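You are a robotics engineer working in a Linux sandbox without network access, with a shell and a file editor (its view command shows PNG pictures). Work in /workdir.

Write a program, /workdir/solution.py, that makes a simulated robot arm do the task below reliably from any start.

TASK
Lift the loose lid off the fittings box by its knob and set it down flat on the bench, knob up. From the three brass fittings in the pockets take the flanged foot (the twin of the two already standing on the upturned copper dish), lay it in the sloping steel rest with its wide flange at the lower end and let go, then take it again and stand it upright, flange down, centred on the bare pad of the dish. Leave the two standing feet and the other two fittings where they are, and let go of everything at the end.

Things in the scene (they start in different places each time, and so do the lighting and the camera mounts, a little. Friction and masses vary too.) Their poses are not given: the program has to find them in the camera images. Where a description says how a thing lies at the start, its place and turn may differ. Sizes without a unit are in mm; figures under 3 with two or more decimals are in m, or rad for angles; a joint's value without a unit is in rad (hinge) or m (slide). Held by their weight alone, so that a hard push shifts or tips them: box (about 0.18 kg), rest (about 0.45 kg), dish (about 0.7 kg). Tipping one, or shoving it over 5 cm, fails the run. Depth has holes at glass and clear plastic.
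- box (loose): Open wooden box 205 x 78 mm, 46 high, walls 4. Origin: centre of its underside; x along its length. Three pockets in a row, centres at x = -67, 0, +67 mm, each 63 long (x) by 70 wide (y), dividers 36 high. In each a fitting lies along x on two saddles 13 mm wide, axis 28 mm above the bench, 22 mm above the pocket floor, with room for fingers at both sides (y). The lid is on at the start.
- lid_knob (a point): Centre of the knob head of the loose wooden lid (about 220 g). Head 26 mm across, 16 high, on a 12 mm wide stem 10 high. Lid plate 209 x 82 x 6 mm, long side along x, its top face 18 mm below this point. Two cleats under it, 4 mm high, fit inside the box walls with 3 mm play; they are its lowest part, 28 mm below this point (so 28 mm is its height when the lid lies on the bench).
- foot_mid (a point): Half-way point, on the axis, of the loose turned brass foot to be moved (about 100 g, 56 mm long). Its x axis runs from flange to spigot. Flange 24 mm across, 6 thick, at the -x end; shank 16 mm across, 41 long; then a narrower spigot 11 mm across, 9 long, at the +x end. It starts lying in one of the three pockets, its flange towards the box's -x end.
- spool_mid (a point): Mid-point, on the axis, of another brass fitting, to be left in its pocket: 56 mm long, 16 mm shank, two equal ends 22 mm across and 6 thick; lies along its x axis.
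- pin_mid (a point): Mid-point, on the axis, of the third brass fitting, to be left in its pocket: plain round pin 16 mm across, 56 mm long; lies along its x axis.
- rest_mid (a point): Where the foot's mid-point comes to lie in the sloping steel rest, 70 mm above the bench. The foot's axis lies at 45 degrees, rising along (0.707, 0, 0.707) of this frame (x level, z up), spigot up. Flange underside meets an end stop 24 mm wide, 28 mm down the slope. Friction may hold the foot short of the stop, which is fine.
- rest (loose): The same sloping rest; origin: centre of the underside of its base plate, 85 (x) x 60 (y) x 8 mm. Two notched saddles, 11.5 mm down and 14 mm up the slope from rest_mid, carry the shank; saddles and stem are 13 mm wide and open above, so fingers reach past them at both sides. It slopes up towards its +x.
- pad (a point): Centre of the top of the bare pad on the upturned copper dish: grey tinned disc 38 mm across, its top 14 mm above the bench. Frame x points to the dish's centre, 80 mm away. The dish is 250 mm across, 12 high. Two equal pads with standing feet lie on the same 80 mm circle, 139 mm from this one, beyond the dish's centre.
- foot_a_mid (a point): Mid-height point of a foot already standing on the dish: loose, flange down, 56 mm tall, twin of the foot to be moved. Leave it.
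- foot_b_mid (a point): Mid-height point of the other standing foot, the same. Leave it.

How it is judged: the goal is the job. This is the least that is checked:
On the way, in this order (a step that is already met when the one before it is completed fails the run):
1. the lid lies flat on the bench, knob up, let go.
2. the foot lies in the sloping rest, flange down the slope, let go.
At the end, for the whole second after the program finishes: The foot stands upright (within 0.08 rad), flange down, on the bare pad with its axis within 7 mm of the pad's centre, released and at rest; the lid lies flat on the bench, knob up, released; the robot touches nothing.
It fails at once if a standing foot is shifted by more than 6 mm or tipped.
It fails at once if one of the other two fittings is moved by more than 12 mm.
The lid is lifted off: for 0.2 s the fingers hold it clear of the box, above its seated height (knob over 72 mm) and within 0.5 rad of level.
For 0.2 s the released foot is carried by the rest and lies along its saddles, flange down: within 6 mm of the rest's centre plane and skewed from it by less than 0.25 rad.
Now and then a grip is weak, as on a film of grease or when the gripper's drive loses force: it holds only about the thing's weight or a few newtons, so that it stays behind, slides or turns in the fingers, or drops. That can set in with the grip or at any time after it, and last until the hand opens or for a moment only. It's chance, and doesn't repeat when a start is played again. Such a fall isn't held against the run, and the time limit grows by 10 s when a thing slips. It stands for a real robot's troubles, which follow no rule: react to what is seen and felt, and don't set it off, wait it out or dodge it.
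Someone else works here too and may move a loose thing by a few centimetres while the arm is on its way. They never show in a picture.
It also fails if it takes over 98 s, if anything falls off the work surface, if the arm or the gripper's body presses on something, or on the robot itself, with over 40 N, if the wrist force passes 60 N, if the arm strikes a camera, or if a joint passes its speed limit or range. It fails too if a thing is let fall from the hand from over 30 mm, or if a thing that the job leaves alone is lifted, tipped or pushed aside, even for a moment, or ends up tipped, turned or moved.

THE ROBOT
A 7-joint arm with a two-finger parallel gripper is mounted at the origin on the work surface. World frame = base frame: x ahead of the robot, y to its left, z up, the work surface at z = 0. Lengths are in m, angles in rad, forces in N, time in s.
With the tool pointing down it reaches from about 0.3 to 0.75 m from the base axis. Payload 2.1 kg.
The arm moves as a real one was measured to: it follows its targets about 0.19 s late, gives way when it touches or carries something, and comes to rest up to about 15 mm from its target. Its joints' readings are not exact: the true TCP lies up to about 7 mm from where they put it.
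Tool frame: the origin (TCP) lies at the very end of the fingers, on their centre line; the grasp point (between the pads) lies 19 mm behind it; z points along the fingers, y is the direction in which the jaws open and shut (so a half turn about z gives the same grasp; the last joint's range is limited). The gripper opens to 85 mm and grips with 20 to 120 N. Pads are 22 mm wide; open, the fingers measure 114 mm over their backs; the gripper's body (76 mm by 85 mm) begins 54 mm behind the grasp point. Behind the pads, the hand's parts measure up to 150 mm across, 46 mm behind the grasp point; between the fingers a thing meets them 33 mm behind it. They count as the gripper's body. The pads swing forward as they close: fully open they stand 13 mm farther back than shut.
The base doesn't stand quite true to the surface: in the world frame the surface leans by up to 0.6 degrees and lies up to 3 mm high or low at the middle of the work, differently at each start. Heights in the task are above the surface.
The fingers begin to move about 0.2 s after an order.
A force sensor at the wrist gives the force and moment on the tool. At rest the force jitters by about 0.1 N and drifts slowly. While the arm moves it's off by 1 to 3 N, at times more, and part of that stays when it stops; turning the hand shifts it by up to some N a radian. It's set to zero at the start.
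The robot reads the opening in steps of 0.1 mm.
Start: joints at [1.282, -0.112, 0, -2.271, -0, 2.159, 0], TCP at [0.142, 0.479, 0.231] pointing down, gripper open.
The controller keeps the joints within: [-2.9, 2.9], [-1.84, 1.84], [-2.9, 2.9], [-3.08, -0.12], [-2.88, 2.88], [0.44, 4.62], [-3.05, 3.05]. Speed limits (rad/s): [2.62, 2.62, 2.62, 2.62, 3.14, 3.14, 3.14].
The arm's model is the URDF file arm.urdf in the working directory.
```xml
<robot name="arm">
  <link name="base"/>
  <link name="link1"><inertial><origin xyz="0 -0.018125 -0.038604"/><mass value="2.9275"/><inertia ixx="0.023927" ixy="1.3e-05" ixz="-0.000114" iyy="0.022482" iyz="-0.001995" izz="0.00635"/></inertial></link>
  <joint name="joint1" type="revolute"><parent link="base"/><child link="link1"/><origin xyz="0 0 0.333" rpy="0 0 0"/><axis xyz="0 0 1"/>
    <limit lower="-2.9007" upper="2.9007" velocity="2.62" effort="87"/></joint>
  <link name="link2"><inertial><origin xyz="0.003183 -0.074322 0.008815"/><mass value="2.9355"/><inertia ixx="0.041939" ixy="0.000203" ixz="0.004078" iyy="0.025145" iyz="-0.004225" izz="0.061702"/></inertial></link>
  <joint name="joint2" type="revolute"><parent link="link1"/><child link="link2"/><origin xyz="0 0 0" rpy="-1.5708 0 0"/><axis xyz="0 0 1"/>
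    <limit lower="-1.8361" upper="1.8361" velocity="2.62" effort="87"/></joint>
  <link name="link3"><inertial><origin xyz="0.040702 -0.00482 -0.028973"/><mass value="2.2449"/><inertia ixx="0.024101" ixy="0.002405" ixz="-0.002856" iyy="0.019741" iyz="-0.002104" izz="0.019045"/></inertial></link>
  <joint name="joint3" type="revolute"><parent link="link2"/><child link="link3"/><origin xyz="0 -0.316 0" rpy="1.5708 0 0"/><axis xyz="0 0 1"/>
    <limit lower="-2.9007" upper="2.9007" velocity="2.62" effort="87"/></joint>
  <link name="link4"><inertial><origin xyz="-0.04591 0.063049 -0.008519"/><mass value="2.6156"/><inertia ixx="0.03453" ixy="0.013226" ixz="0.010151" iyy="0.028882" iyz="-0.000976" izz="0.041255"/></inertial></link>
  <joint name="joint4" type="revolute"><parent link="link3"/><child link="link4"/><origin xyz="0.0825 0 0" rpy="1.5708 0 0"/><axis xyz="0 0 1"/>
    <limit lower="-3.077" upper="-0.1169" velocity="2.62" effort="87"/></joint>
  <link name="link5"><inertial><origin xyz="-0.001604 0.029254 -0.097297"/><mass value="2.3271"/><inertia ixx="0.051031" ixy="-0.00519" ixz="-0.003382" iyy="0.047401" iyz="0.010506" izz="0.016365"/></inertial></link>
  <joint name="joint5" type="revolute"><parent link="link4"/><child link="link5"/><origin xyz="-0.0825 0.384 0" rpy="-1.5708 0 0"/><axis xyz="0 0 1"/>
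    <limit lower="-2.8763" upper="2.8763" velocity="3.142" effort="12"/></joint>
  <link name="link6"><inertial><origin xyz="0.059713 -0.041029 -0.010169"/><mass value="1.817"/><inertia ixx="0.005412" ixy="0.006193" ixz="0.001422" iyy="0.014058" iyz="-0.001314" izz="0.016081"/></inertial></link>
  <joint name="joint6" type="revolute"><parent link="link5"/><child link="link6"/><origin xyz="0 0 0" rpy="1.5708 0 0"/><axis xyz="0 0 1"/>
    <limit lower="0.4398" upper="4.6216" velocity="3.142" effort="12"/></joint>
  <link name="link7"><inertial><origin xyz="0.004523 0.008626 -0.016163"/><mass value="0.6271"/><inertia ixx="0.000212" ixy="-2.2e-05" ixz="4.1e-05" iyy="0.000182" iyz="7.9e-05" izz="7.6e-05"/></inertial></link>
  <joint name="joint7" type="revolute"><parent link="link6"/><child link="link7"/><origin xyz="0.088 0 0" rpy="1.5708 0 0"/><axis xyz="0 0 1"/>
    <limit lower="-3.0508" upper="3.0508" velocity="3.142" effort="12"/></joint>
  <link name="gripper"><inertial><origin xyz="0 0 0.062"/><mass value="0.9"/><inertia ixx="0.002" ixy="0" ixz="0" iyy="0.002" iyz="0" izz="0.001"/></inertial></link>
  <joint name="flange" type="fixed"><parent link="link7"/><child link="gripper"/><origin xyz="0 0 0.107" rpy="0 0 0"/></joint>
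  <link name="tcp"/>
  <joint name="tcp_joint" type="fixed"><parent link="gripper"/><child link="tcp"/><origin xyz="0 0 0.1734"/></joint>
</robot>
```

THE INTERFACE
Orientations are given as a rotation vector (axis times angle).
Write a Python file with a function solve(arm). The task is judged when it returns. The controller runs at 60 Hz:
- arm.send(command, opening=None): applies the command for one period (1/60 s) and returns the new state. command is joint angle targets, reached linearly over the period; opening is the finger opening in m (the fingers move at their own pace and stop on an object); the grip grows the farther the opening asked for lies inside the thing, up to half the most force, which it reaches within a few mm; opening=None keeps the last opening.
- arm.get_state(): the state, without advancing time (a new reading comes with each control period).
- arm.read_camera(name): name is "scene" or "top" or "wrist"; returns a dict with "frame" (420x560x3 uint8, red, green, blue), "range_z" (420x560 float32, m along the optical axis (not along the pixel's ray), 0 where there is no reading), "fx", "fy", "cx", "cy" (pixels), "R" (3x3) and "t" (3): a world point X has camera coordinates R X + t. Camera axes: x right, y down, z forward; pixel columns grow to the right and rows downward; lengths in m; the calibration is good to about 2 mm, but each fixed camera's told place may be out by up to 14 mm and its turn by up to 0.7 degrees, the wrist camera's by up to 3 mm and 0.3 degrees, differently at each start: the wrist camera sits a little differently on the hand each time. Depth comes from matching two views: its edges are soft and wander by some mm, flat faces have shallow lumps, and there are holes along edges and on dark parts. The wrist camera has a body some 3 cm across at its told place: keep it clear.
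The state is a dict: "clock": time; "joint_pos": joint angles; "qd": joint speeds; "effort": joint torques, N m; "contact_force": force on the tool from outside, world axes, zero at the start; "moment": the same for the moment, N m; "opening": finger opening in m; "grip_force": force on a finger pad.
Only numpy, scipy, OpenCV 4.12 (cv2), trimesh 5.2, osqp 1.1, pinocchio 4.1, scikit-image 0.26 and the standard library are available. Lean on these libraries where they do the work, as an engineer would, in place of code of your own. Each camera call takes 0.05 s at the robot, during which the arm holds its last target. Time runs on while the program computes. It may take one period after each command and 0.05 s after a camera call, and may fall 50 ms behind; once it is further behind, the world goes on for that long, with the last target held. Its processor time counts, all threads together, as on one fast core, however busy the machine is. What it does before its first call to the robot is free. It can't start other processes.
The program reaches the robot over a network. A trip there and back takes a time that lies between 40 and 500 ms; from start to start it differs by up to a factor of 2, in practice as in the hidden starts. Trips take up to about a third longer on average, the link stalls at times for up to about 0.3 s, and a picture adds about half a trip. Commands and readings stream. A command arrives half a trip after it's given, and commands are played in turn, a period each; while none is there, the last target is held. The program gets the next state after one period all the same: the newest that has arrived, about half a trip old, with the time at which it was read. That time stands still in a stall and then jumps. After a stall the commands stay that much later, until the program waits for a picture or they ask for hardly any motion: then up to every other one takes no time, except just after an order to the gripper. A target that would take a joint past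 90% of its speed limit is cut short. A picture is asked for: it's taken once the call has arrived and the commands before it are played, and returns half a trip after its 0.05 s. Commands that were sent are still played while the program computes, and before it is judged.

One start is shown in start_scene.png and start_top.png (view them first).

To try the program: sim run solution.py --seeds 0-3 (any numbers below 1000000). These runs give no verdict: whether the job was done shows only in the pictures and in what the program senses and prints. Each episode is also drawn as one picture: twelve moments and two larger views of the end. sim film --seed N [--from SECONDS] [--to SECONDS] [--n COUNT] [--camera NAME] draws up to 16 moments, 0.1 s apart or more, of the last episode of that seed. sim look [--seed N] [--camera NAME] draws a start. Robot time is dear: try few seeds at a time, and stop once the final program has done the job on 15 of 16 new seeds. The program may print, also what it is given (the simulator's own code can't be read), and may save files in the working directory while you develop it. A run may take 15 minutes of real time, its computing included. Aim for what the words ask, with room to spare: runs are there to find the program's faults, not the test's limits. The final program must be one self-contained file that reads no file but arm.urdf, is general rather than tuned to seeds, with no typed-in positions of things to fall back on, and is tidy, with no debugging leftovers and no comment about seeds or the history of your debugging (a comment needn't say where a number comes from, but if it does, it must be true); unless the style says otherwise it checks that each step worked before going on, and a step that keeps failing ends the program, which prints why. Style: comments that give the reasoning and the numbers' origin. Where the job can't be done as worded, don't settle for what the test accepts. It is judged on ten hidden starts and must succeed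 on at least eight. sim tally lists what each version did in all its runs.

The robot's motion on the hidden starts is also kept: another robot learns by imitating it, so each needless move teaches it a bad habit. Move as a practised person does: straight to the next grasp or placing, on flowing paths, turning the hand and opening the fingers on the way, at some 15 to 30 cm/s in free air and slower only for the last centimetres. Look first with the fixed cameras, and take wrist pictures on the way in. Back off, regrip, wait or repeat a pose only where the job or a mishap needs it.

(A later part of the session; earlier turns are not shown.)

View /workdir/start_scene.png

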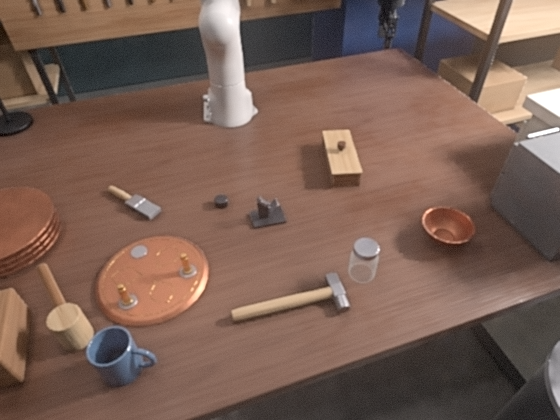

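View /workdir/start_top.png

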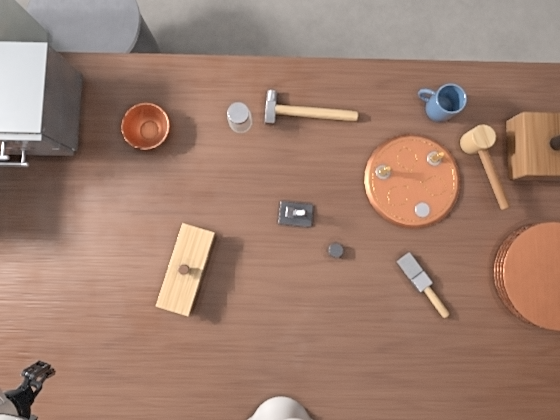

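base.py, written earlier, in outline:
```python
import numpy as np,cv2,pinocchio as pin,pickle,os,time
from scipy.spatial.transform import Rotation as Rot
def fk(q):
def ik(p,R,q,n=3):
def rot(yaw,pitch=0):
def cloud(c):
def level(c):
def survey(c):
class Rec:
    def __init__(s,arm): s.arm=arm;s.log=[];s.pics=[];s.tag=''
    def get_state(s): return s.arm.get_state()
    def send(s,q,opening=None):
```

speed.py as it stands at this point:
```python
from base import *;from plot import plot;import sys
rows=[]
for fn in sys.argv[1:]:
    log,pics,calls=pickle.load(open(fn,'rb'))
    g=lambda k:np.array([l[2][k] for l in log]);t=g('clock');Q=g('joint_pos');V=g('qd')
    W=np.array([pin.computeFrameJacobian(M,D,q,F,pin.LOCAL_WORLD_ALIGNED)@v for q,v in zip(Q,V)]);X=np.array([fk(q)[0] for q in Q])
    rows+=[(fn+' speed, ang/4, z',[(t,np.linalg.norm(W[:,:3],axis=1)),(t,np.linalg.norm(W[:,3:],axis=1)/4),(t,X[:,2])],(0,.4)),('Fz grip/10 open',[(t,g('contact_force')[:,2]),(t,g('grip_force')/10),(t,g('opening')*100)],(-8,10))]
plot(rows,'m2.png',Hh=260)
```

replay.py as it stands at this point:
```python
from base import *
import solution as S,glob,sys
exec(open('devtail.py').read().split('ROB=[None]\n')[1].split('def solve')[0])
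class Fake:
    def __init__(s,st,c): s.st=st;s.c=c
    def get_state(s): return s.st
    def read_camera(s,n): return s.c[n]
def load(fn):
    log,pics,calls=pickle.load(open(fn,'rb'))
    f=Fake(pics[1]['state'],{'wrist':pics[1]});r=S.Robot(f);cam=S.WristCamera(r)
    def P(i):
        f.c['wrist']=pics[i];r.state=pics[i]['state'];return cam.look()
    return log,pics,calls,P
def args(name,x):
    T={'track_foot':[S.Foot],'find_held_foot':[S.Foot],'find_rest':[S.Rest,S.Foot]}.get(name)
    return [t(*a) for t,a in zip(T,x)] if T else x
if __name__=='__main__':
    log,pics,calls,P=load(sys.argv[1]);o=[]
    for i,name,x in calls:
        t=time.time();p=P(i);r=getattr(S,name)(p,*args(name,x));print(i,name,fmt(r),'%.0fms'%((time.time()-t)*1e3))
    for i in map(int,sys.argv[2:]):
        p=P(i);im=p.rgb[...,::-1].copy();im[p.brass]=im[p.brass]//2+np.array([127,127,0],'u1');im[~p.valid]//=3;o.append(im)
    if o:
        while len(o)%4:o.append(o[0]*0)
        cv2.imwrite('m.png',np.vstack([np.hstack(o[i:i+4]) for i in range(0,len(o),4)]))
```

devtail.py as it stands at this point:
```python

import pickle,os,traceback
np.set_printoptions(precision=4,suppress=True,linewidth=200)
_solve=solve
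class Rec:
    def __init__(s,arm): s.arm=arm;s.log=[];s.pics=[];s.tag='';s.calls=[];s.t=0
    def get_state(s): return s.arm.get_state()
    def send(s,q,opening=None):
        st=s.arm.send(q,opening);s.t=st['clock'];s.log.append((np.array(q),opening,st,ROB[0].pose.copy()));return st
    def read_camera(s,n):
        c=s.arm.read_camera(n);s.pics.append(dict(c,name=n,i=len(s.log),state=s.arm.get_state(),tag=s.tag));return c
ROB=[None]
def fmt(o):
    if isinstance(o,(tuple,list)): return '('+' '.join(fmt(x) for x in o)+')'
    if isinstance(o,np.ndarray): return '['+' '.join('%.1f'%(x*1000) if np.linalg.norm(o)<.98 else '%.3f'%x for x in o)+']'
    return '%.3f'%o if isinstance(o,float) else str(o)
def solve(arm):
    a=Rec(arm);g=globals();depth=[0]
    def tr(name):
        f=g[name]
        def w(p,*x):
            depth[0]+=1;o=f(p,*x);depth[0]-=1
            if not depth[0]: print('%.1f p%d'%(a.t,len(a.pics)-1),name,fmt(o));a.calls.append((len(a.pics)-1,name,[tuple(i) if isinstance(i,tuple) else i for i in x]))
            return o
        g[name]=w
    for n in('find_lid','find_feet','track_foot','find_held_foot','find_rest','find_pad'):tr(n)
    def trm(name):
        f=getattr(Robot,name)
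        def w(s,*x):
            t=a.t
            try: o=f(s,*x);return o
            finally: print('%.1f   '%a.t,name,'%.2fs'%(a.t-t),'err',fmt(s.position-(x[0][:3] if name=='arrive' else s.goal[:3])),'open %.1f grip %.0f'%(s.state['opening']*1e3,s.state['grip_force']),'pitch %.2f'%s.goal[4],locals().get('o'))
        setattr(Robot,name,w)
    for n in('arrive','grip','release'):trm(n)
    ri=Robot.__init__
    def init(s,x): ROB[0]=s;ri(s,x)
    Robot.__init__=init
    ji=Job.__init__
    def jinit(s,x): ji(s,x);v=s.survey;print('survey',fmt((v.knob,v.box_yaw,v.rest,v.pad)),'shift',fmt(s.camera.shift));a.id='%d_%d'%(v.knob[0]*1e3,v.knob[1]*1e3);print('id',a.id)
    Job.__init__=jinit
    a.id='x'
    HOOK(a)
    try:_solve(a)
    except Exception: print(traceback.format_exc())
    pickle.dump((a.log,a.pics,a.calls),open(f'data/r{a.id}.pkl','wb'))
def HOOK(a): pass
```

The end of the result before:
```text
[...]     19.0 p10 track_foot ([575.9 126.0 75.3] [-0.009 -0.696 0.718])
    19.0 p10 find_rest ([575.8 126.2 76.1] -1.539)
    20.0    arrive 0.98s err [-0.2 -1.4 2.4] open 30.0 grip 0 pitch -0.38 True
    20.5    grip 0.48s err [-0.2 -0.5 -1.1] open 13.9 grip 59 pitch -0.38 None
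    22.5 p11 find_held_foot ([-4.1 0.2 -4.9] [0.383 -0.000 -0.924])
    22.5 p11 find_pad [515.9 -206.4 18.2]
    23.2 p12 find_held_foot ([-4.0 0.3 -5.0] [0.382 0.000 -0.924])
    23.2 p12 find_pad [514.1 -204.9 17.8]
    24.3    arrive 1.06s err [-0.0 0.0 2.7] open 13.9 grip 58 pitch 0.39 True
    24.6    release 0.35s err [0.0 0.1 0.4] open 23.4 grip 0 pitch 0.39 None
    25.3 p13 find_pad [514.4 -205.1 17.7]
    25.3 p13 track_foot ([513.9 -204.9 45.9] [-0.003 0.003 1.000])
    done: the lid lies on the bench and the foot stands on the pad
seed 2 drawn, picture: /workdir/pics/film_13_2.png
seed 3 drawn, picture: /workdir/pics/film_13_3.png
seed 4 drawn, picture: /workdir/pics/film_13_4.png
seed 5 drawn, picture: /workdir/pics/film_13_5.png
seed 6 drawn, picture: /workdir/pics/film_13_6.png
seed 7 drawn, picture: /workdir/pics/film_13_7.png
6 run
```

```bash
cd /workdir; grep upsets out.txt; ls -la data; cat > multi.py <<'E'
from replay import *
o=[];cache={}
for a in sys.argv[1:]:
    f,i=a.split(':');i=int(i)
    if f not in cache: cache[f]=load(glob.glob(f'data/r{f}*.pkl')[0])
    p=cache[f][3](i);im=p.rgb[...,::-1].copy();cv2.putText(im,a,(5,20),0,.6,(0,255,0),2);o.append(im.copy());im[p.brass]=im[p.brass]//2+np.array([127,127,0],'u1');im[~p.valid]//=3;o.append(im)
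while len(o)%4:o.append(o[0]*0)
cv2.imwrite('m.png',np.vstack([np.hstack(o[i:i+4]) for i in range(0,len(o),4)]))
E
python3 multi.py 618:5 618:8 407:5 540:5 540:6 471:7 613_318:7 613_318:8
```

View /workdir/m.png

```text
  peaks (forces smoothed over 0.04 s; joint_speed as a share of its limit): {'wrist_N': 4.3, 'joint_speed': 0.48}; upsets: ['rest was moved 19 mm at 14.9 s']
  peaks (forces smoothed over 0.04 s; joint_speed as a share of its limit): {'wrist_N': 7.91, 'joint_speed': 0.57}; upsets: ['rest was moved 25 mm at 3.7 s']
total 269344
drwxr-xr-x 2 agent agent     4096 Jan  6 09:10 .
drwxr-xr-x 4 agent agent     4096 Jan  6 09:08 ..
-rw-r--r-- 1 agent agent 35519368 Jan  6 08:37 e24658523.pkl
-rw-r--r-- 1 agent agent  4940851 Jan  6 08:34 g0.pkl
-rw-r--r-- 1 agent agent  4940851 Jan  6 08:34 g1.pkl
-rw-r--r-- 1 agent agent  4940851 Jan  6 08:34 g2.pkl
-rw-r--r-- 1 agent agent  4940851 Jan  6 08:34 g3.pkl
-rw-r--r-- 1 agent agent 23847457 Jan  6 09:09 r407_292.pkl
-rw-r--r-- 1 agent agent 22231472 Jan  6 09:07 r442_286.pkl
-rw-r--r-- 1 agent agent 67108864 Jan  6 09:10 r451_290.pkl
-rw-r--r-- 1 agent agent 23877801 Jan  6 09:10 r471_246.pkl
-rw-r--r-- 1 agent agent 27287047 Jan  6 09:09 r540_395.pkl
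-rw-r--r-- 1 agent agent 32261446 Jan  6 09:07 r565_281.pkl
-rw-r--r-- 1 agent agent 23879502 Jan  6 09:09 r613_318.pkl
Traceback (most recent call last):
  File "/workdir/multi.py", line 5, in <module>
    if f not in cache: cache[f]=load(glob.glob(f'data/r{f}*.pkl')[0])
                                     ~~~~~~~~~~~~~~~~~~~~~~~~~~~~^^^
IndexError: list index out of range
```

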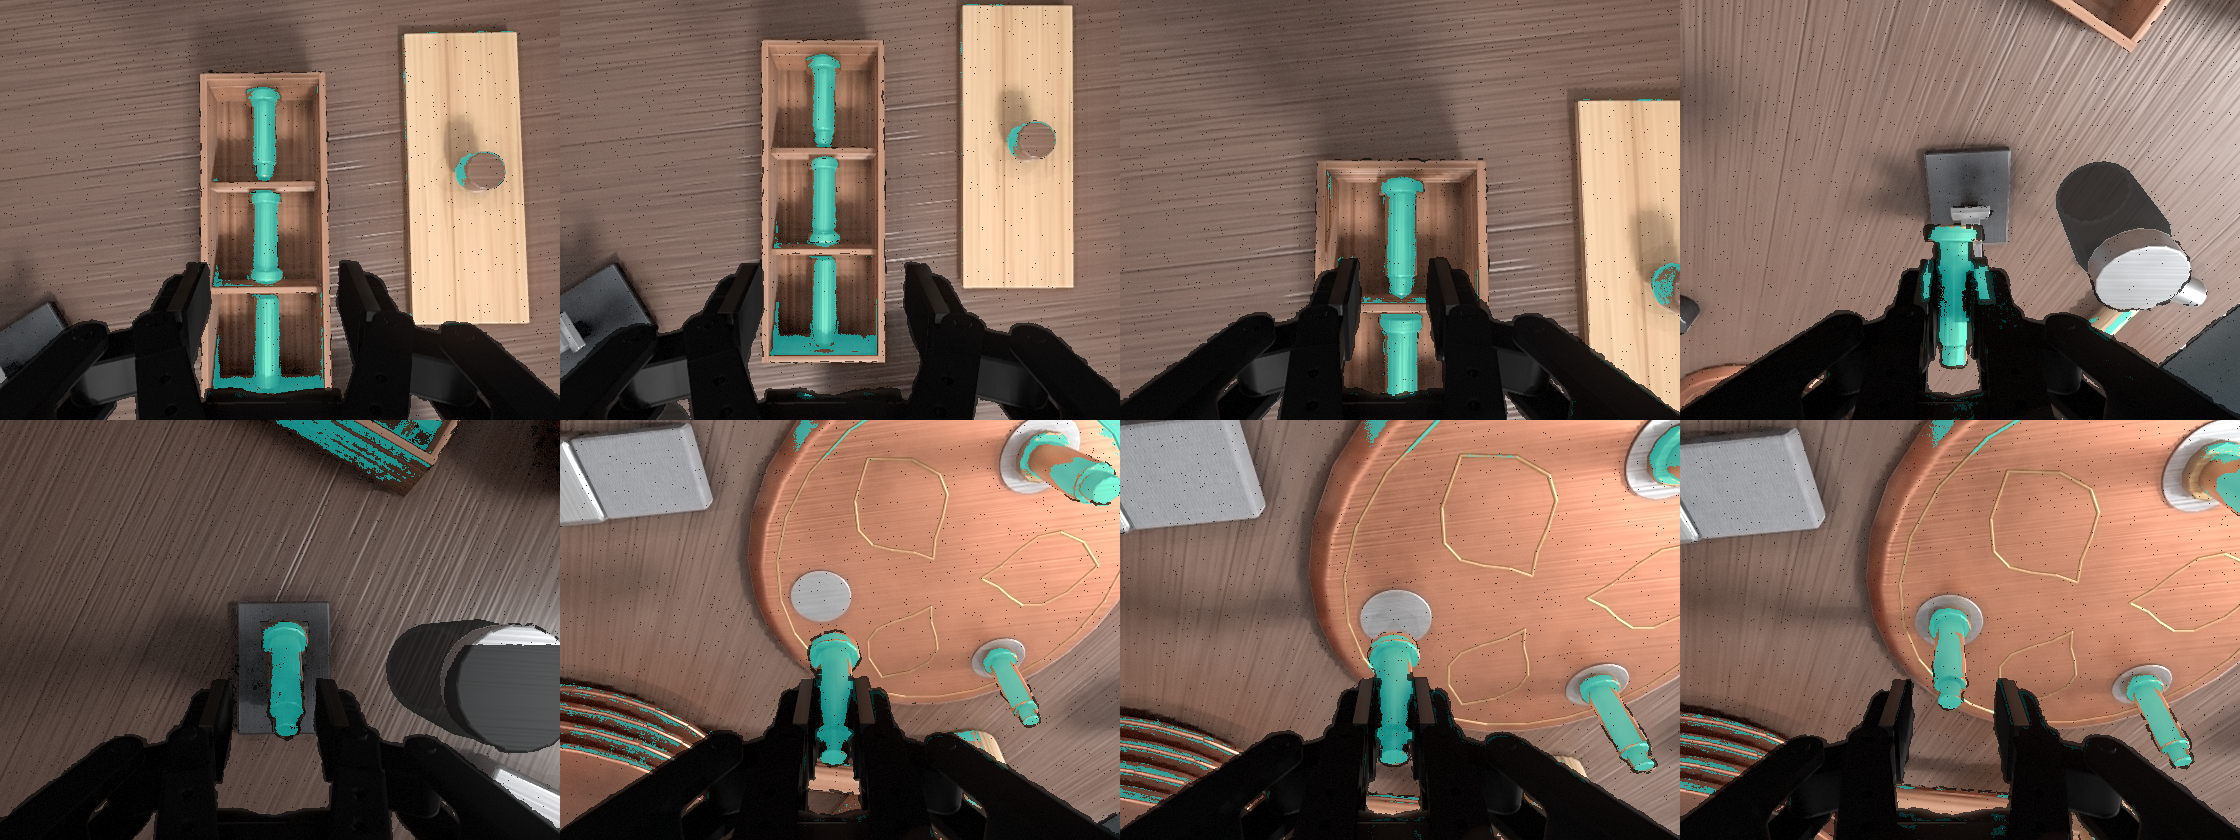

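```bash
cd /workdir; python3 - <<'E'
import pickle
u=pickle._Unpickler(open('data/r451_290.pkl','rb'))
try:u.load()
except Exception as e:print(e)
vals=list(u.memo.values())
pics=[v for v in vals if isinstance(v,dict) and 'tag' in v];print(len(pics))
log=max((v for v in vals if isinstance(v,list)),key=len)
pickle.dump((log,pics,[]),open('data/r451_290.pkl','wb'))
s=open('devtail.py').read()
s=s.replace("tag=s.tag));return c","tag=s.tag))\n        if len(s.pics)>2:\n            for k,p in enumerate(s.pics):\n                if 'saved' not in p: p['saved']=1;pickle.dump(p,open(f'data/p{s.id}_{k}.pk','wb'))\n            pickle.dump(([],None,s.calls),open(f'data/r{s.id}.pkl','wb'))\n        return c")
s=s.replace("pickle.dump((a.log,a.pics,a.calls)","pickle.dump((a.log,None,a.calls)")
open('devtail.py','w').write(s)
s=open('replay.py').read()
s=s.replace("    f=Fake(","    if pics is None:\n        b=fn.replace('/r','/p')[:-4];pics=[pickle.load(open(f'{b}_{k}.pk','rb')) for k in range(len(glob.glob(b+'_*.pk')))]\n    f=Fake(")
open('replay.py','w').write(s)
E
python3 multi.py 451:5 451:20 407:5 540:5 540:6 471:7 613_318:7 451:11
```

View /workdir/m.png

View /workdir/pics/film_13_6.png

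```text

39
```

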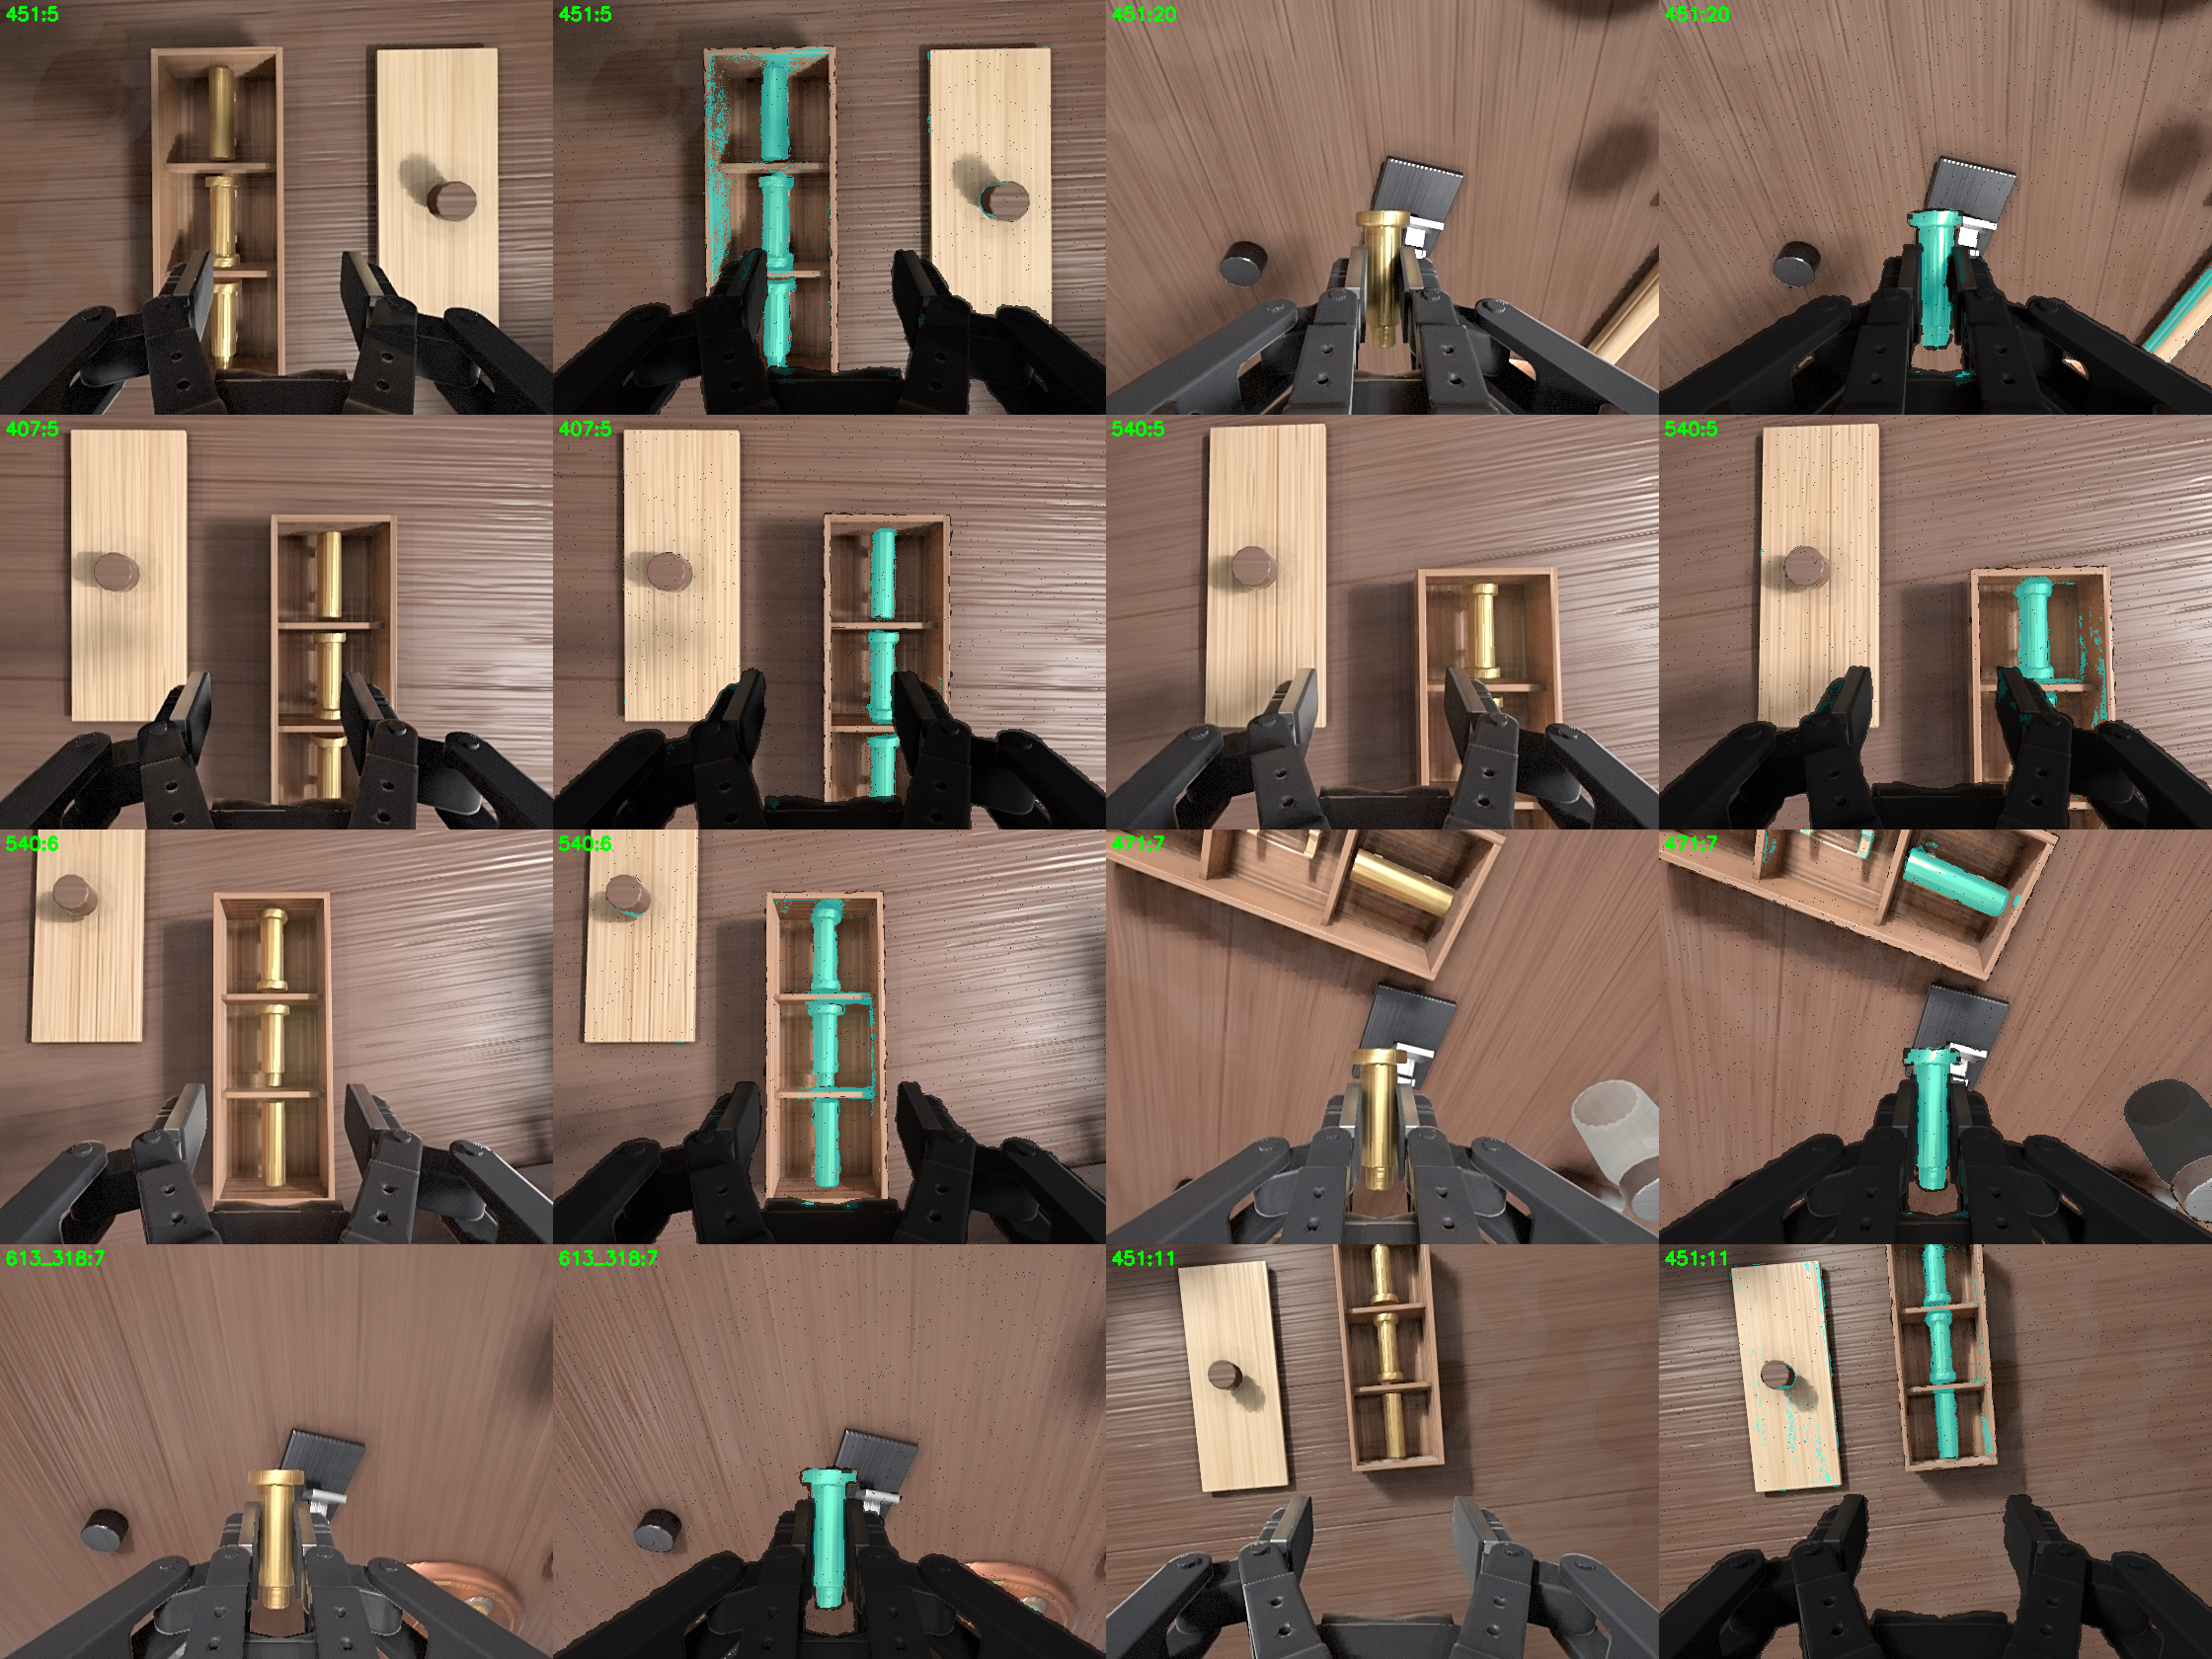

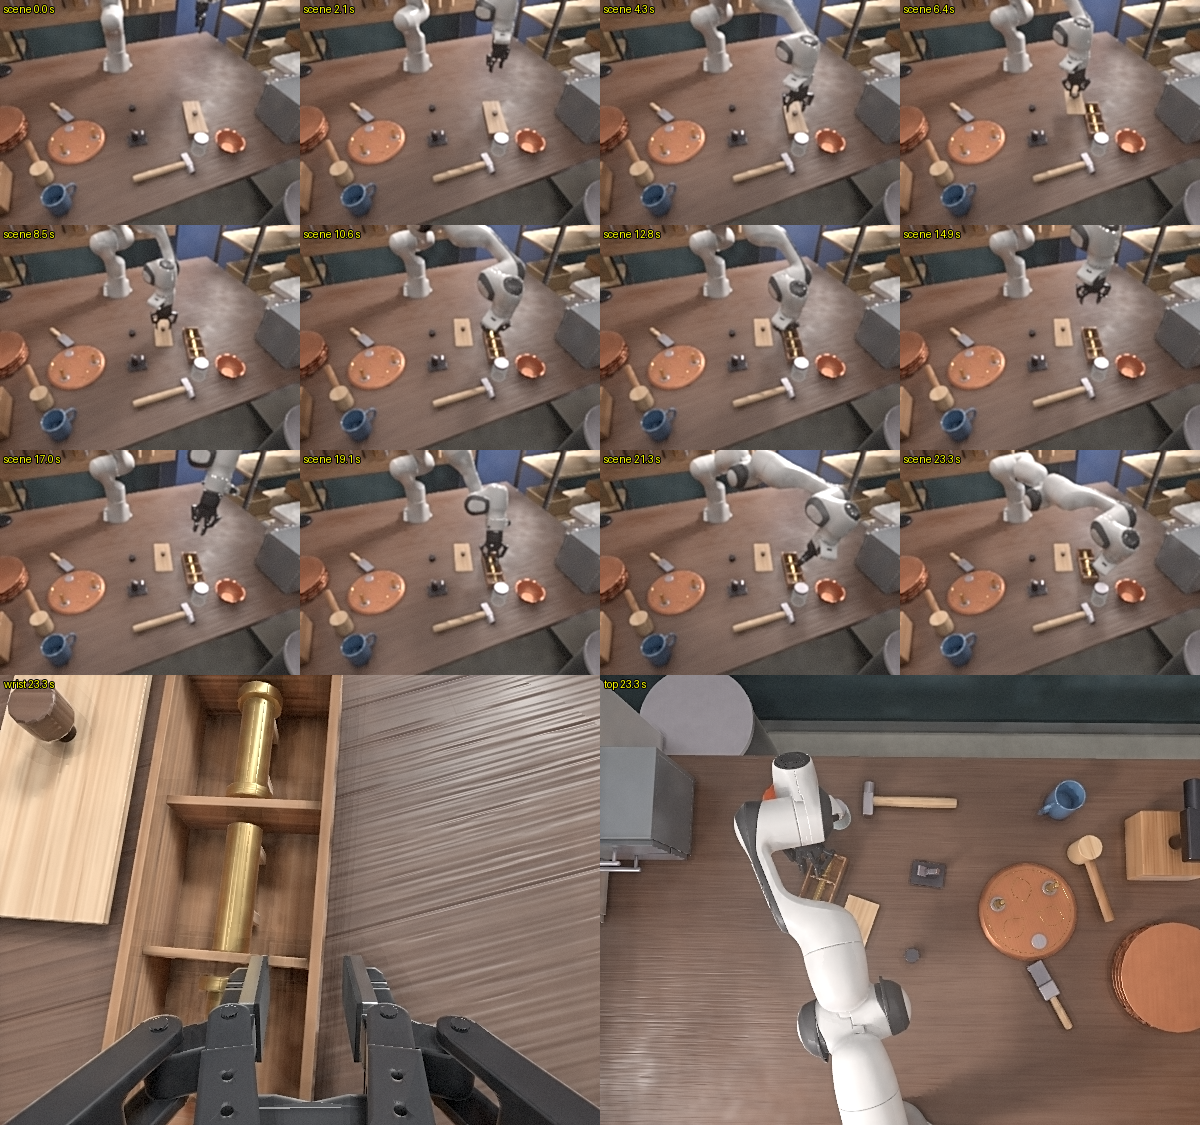

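```bash
cd /workdir; cat > t13.py <<'E'
from replay import *
o=[]
for a in '451:5 451:11 407:6 540:6 471:5 613_318:5 565:5 442:5'.split():
    f,i=a.split(':');p=load(glob.glob(f'data/r{f}*.pkl')[0])[3](int(i))
    v,u=np.nonzero((p.hue>18)&(p.hue<35)&(p.saturation>60)&p.valid);u=int(np.median(u))
    h=np.zeros_like(p.rgb);pal=[(12,(60,60,60)),(13,(255,0,0)),(14,(255,200,0)),(15,(0,200,0)),(16,(0,255,255)),(17,(0,128,255)),(18,(0,0,255)),(20,(255,255,255)),(36,(0,0,0))]
    for t,c in pal:h[p.hue>=t]=c
    o.append(np.vstack([cv2.resize(x[10:400,u-60:u+60],None,fx=2,fy=2) for x in(p.rgb[...,::-1],h)]))
cv2.imwrite('m.png',np.hstack(o))
E
python3 t13.py
```

View /workdir/m.png

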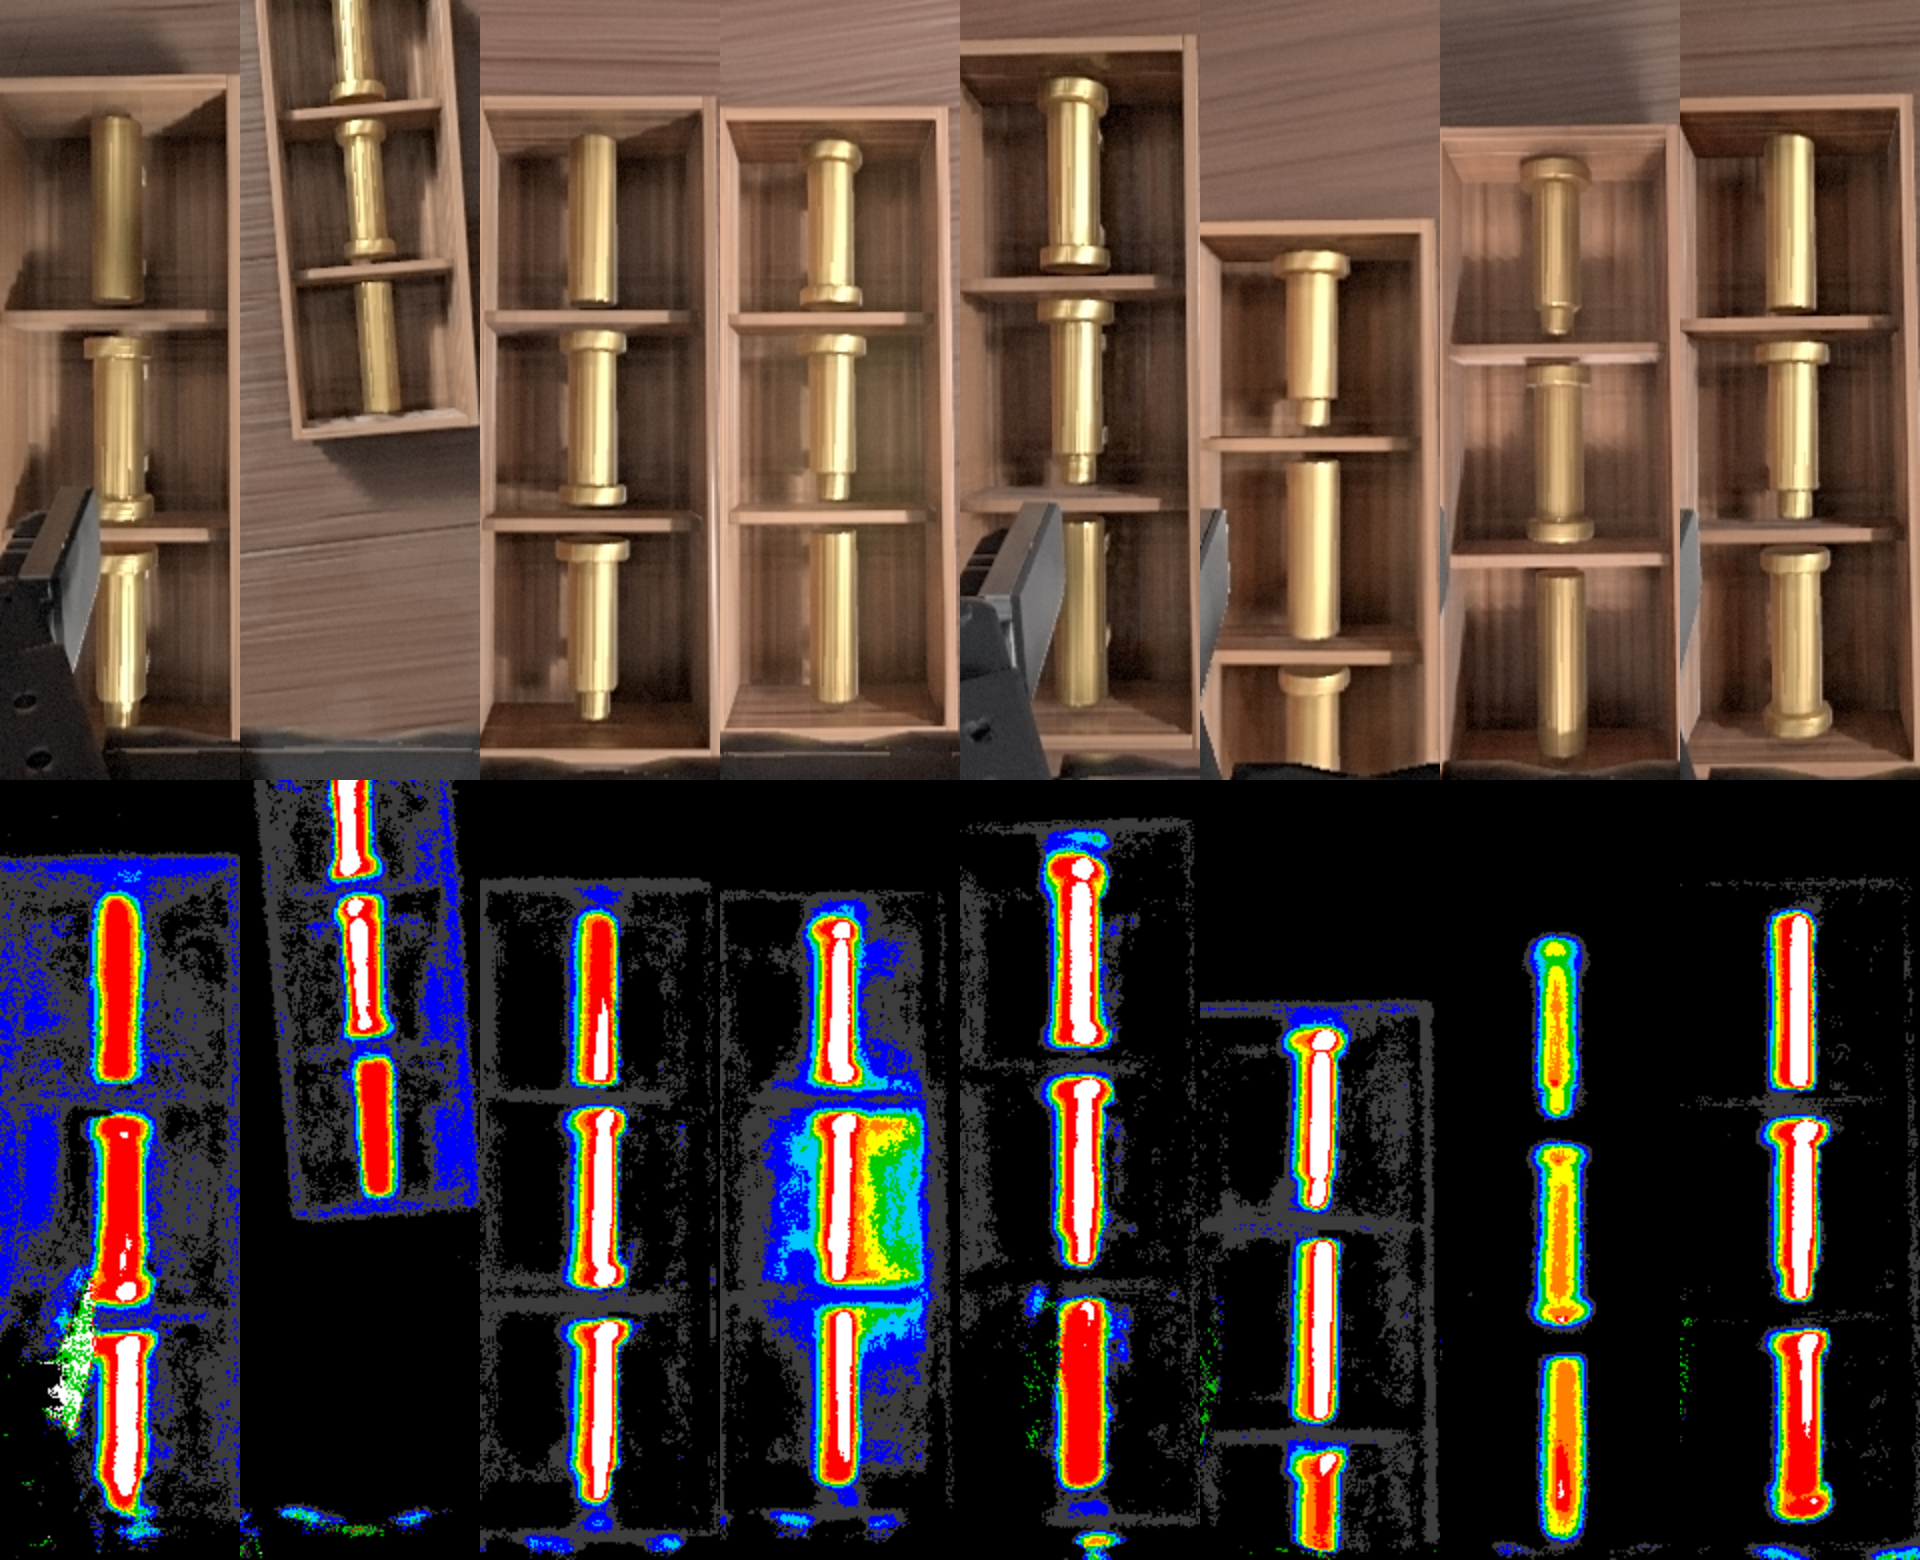

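```bash
cd /workdir; python3 - <<'E'
from base import *
for f,a,b in(('540_395',19.6,20.9),('407_292',22.9,23.7)):
    log,_,_=pickle.load(open(f'data/r{f}.pkl','rb'))
    for l in log[::2]:
        s=l[2]
        if a<s['clock']<b: print('%.2f'%s['clock'],fk(s['joint_pos'])[0]*1e3,l[3][2].round(4),s['contact_force'].round(1),'%.1f %.1f'%(s['opening']*1e3,s['grip_force']))
    print()
E
python3 speed.py data/r540_395.pkl data/r471_246.pkl; sim tally
```

View /workdir/m2.png

```text
19.62 [646.4669 -16.2795  69.0167] 0.0703 [4.7 4.3 1.2] 30.0 0.0
19.67 [646.5325 -16.3932  69.0205] 0.0703 [4.5 4.2 1.2] 30.0 0.0
19.69 [646.5714 -16.4605  69.0184] 0.0703 [4.3 3.9 0.9] 27.6 0.0
19.73 [646.5925 -16.5929  69.0044] 0.0703 [4.3 4.2 0.9] 21.6 0.0
19.76 [646.5908 -16.6757  68.9924] 0.0703 [4.3 4.4 0.4] 18.0 0.0
19.80 [646.622  -16.8704  69.0577] 0.0703 [3.4 5.1 2. ] 13.9 58.4
19.82 [646.6599 -16.8593  69.0966] 0.0703 [3.3 4.  3.1] 13.9 58.6
19.87 [646.6791 -16.8625  69.1294] 0.0703 [3.4 4.3 1.9] 13.9 58.7
19.90 [646.6541 -16.8376  69.0875] 0.0703 [3.4 4.2 2.2] 13.9 58.7
19.93 [646.6776 -16.8413  69.1003] 0.0703 [3.3 4.1 2.4] 13.9 58.7
19.96 [646.6687 -16.8329  69.0958] 0.0705 [3.3 4.3 2.2] 13.9 58.7
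20.00 [646.6613 -16.8445  69.0756] 0.0709 [3.3 4.3 2.3] 13.9 58.7
20.03 [646.6785 -16.8557  69.1127] 0.0714 [3.8 4.9 1.2] 14.8 30.7
20.07 [646.612  -16.7545  69.0606] 0.0722 [3.9 4.2 1.2] 15.5 9.8
20.09 [646.6148 -16.7568  69.0572] 0.0734 [3.7 4.1 1.1] 15.7 5.0
20.12 [646.6228 -16.7345  69.0543] 0.0748 [3.8 4.3 1. ] 15.8 3.3
20.16 [646.6211 -16.6892  69.061 ] 0.0765 [3.8 4.3 1.2] 15.8 2.8
20.19 [646.6215 -16.7201  69.0443] 0.0785 [3.7 4.3 1.1] 15.8 2.9
20.23 [646.6558 -16.677   69.1569] 0.0808 [4.  4.4 0.9] 15.8 2.8
20.26 [646.7043 -16.6378  69.2649] 0.0833 [3.8 4.3 0.6] 15.8 2.8
20.29 [646.8186 -16.529   69.6292] 0.0862 [3.8 3.9 0.6] 15.8 2.7
20.32 [646.836  -16.3413  70.177 ] 0.0892 [4.  3.5 0.1] 15.8 2.7
20.37 [646.8025 -15.9173  71.2784] 0.0925 [3.9 3.6 0.4] 15.8 2.6
20.40 [646.7409 -15.3766  72.5318] 0.0958 [4.6 3.7 0.2] 15.8 2.5
20.43 [646.6912 -14.7378  74.1197] 0.0992 [ 4.2  3.7 -0.4] 15.8 2.4
20.46 [646.6668 -14.1754  75.5406] 0.1025 [3.7 3.9 0.9] 15.8 2.3
20.49 [646.6615 -13.3522  77.7358] 0.1056 [3.2 3.2 0.7] 15.8 2.2
20.53 [646.6249 -12.2848  80.8805] 0.1085 [3.9 3.  0.5] 15.8 1.8
20.57 [646.633  -11.5113  83.7788] 0.111 [4.6 3.3 0. ] 15.7 1.6
20.59 [646.6006 -10.9985  86.0918] 0.1131 [4.1 3.4 0.8] 15.1 2.0
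20.62 [646.3547 -10.3631  89.4663] 0.1147 [3.2 5.2 2.3] 11.6 2.0
20.66 [646.0542 -10.0295  93.0054] 0.116 [3.6 5.6 1.3] 6.2 0.0
20.69 [646.1463 -10.7924  96.4996] 0.1168 [4.6 4.4 0.9] 1.2 0.0
20.73 [645.8238 -12.5362  99.9039] 0.1173 [4.4 4.2 1.2] 0.1 0.0
20.76 [644.9941 -15.182  103.151 ] 0.1175 [4.8 4.  0.1] 0.0 0.0
20.79 [643.8059 -18.9048 106.181 ] 0.1176 [3.8 4.9 1.7] 0.0 0.0
20.82 [642.3919 -23.625  108.8922] 0.1176 [4.4 4.3 1.5] 0.0 0.0
20.86 [640.6774 -29.3742 111.2364] 0.1176 [4.8 4.8 0.1] 0.0 0.0

22.92 [ 403.2836 -283.0175   50.6659] 0.0431 [-0.6 -1.9 -0.4] 14.7 34.2
22.95 [ 403.2615 -282.9566   50.1674] 0.042 [-0.5 -2.5 -0. ] 14.7 34.2
22.98 [ 403.1177 -282.9134   49.5716] 0.0409 [-0.2 -2.  -0.8] 14.7 34.2
23.01 [ 403.0201 -282.8447   49.0819] 0.04 [ 0.1 -2.6 -1. ] 14.7 34.2
23.05 [ 402.7847 -282.7208   48.1551] 0.0391 [-0.5 -2.3 -0.8] 14.7 34.2
23.07 [ 402.6179 -282.6555   47.5339] 0.0383 [-0.7 -1.6 -1.3] 14.7 34.2
23.11 [ 402.3699 -282.5336   46.6224] 0.0376 [-1. -2. -1.] 14.7 34.2
23.15 [ 402.1074 -282.3822   45.4256] 0.0371 [-0.1 -2.5 -1.1] 14.7 34.2
23.18 [ 401.9413 -282.2856   44.6636] 0.0367 [-1.  -2.7 -0.7] 14.7 34.2
23.21 [ 401.7017 -282.1619   43.6117] 0.0364 [-0.6 -2.2 -0.5] 14.7 34.2
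23.25 [ 401.4931 -282.0422   42.3289] 0.0362 [-0.5 -1.7 -1. ] 14.7 34.2
23.27 [ 401.3745 -281.9403   41.5412] 0.0361 [-0.3 -2.1 -0.9] 14.7 34.2
23.32 [ 401.2471 -281.8574   40.3312] 0.0361 [ 0.2 -2.4 -0.7] 14.7 34.2
23.34 [ 401.1939 -281.8305   39.6405] 0.036 [ 0.2 -2.9 -1. ] 14.7 34.2
23.38 [ 401.2205 -281.7796   38.8172] 0.036 [ 0.1 -2.6 -0.9] 14.7 34.2
23.42 [ 401.2289 -281.8159   37.9146] 0.036 [-0.3 -2.6 -1.3] 14.7 34.2
23.45 [ 401.3259 -281.7901   37.3025] 0.036 [-0.7 -1.8 -1.5] 14.7 34.3
23.48 [ 401.422  -281.8645   36.8029] 0.036 [-0.6 -1.9 -1.4] 14.7 34.3
23.52 [ 401.5701 -281.9171   36.4368] 0.036 [-1.8 -1.8  2.8] 14.7 34.8
23.55 [ 401.9939 -282.0599   36.5367] 0.036 [ 0.  -2.  -0.6] 14.7 34.3
23.58 [ 402.2328 -282.2631   36.6078] 0.036 [-0.6 -2.6 -1.4] 14.7 34.3
23.62 [ 402.4013 -282.4084   36.6171] 0.036 [-0.5 -2.2 -1. ] 14.7 34.3
23.65 [ 402.4931 -282.5007   36.5742] 0.036 [-0.4 -2.1 -1. ] 14.7 34.3
23.68 [ 402.5548 -282.5446   36.5223] 0.036 [-0.6 -2.3 -0.2] 18.2 0.0

version 1, grab.py: 4 runs, on seeds 0-3; peak wrist force 0 N, highest fall 0 mm, largest shift of a thing to be left alone 0 mm
version 2, ex1.py: 1 runs, on seeds 0; peak wrist force 7 N, highest fall 0 mm, largest shift of a thing to be left alone 1 mm
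version 3, dev.py: 2 runs, on seeds 0-1; peak wrist force 7 N, highest fall 1 mm, largest shift of a thing to be left alone 2 mm
version 4, dev.py: 6 runs, on seeds 2-7; peak wrist force 61 N, highest fall 30 mm, largest shift of a thing to be left alone 44 mm
The program as it stands hasn't run.
```

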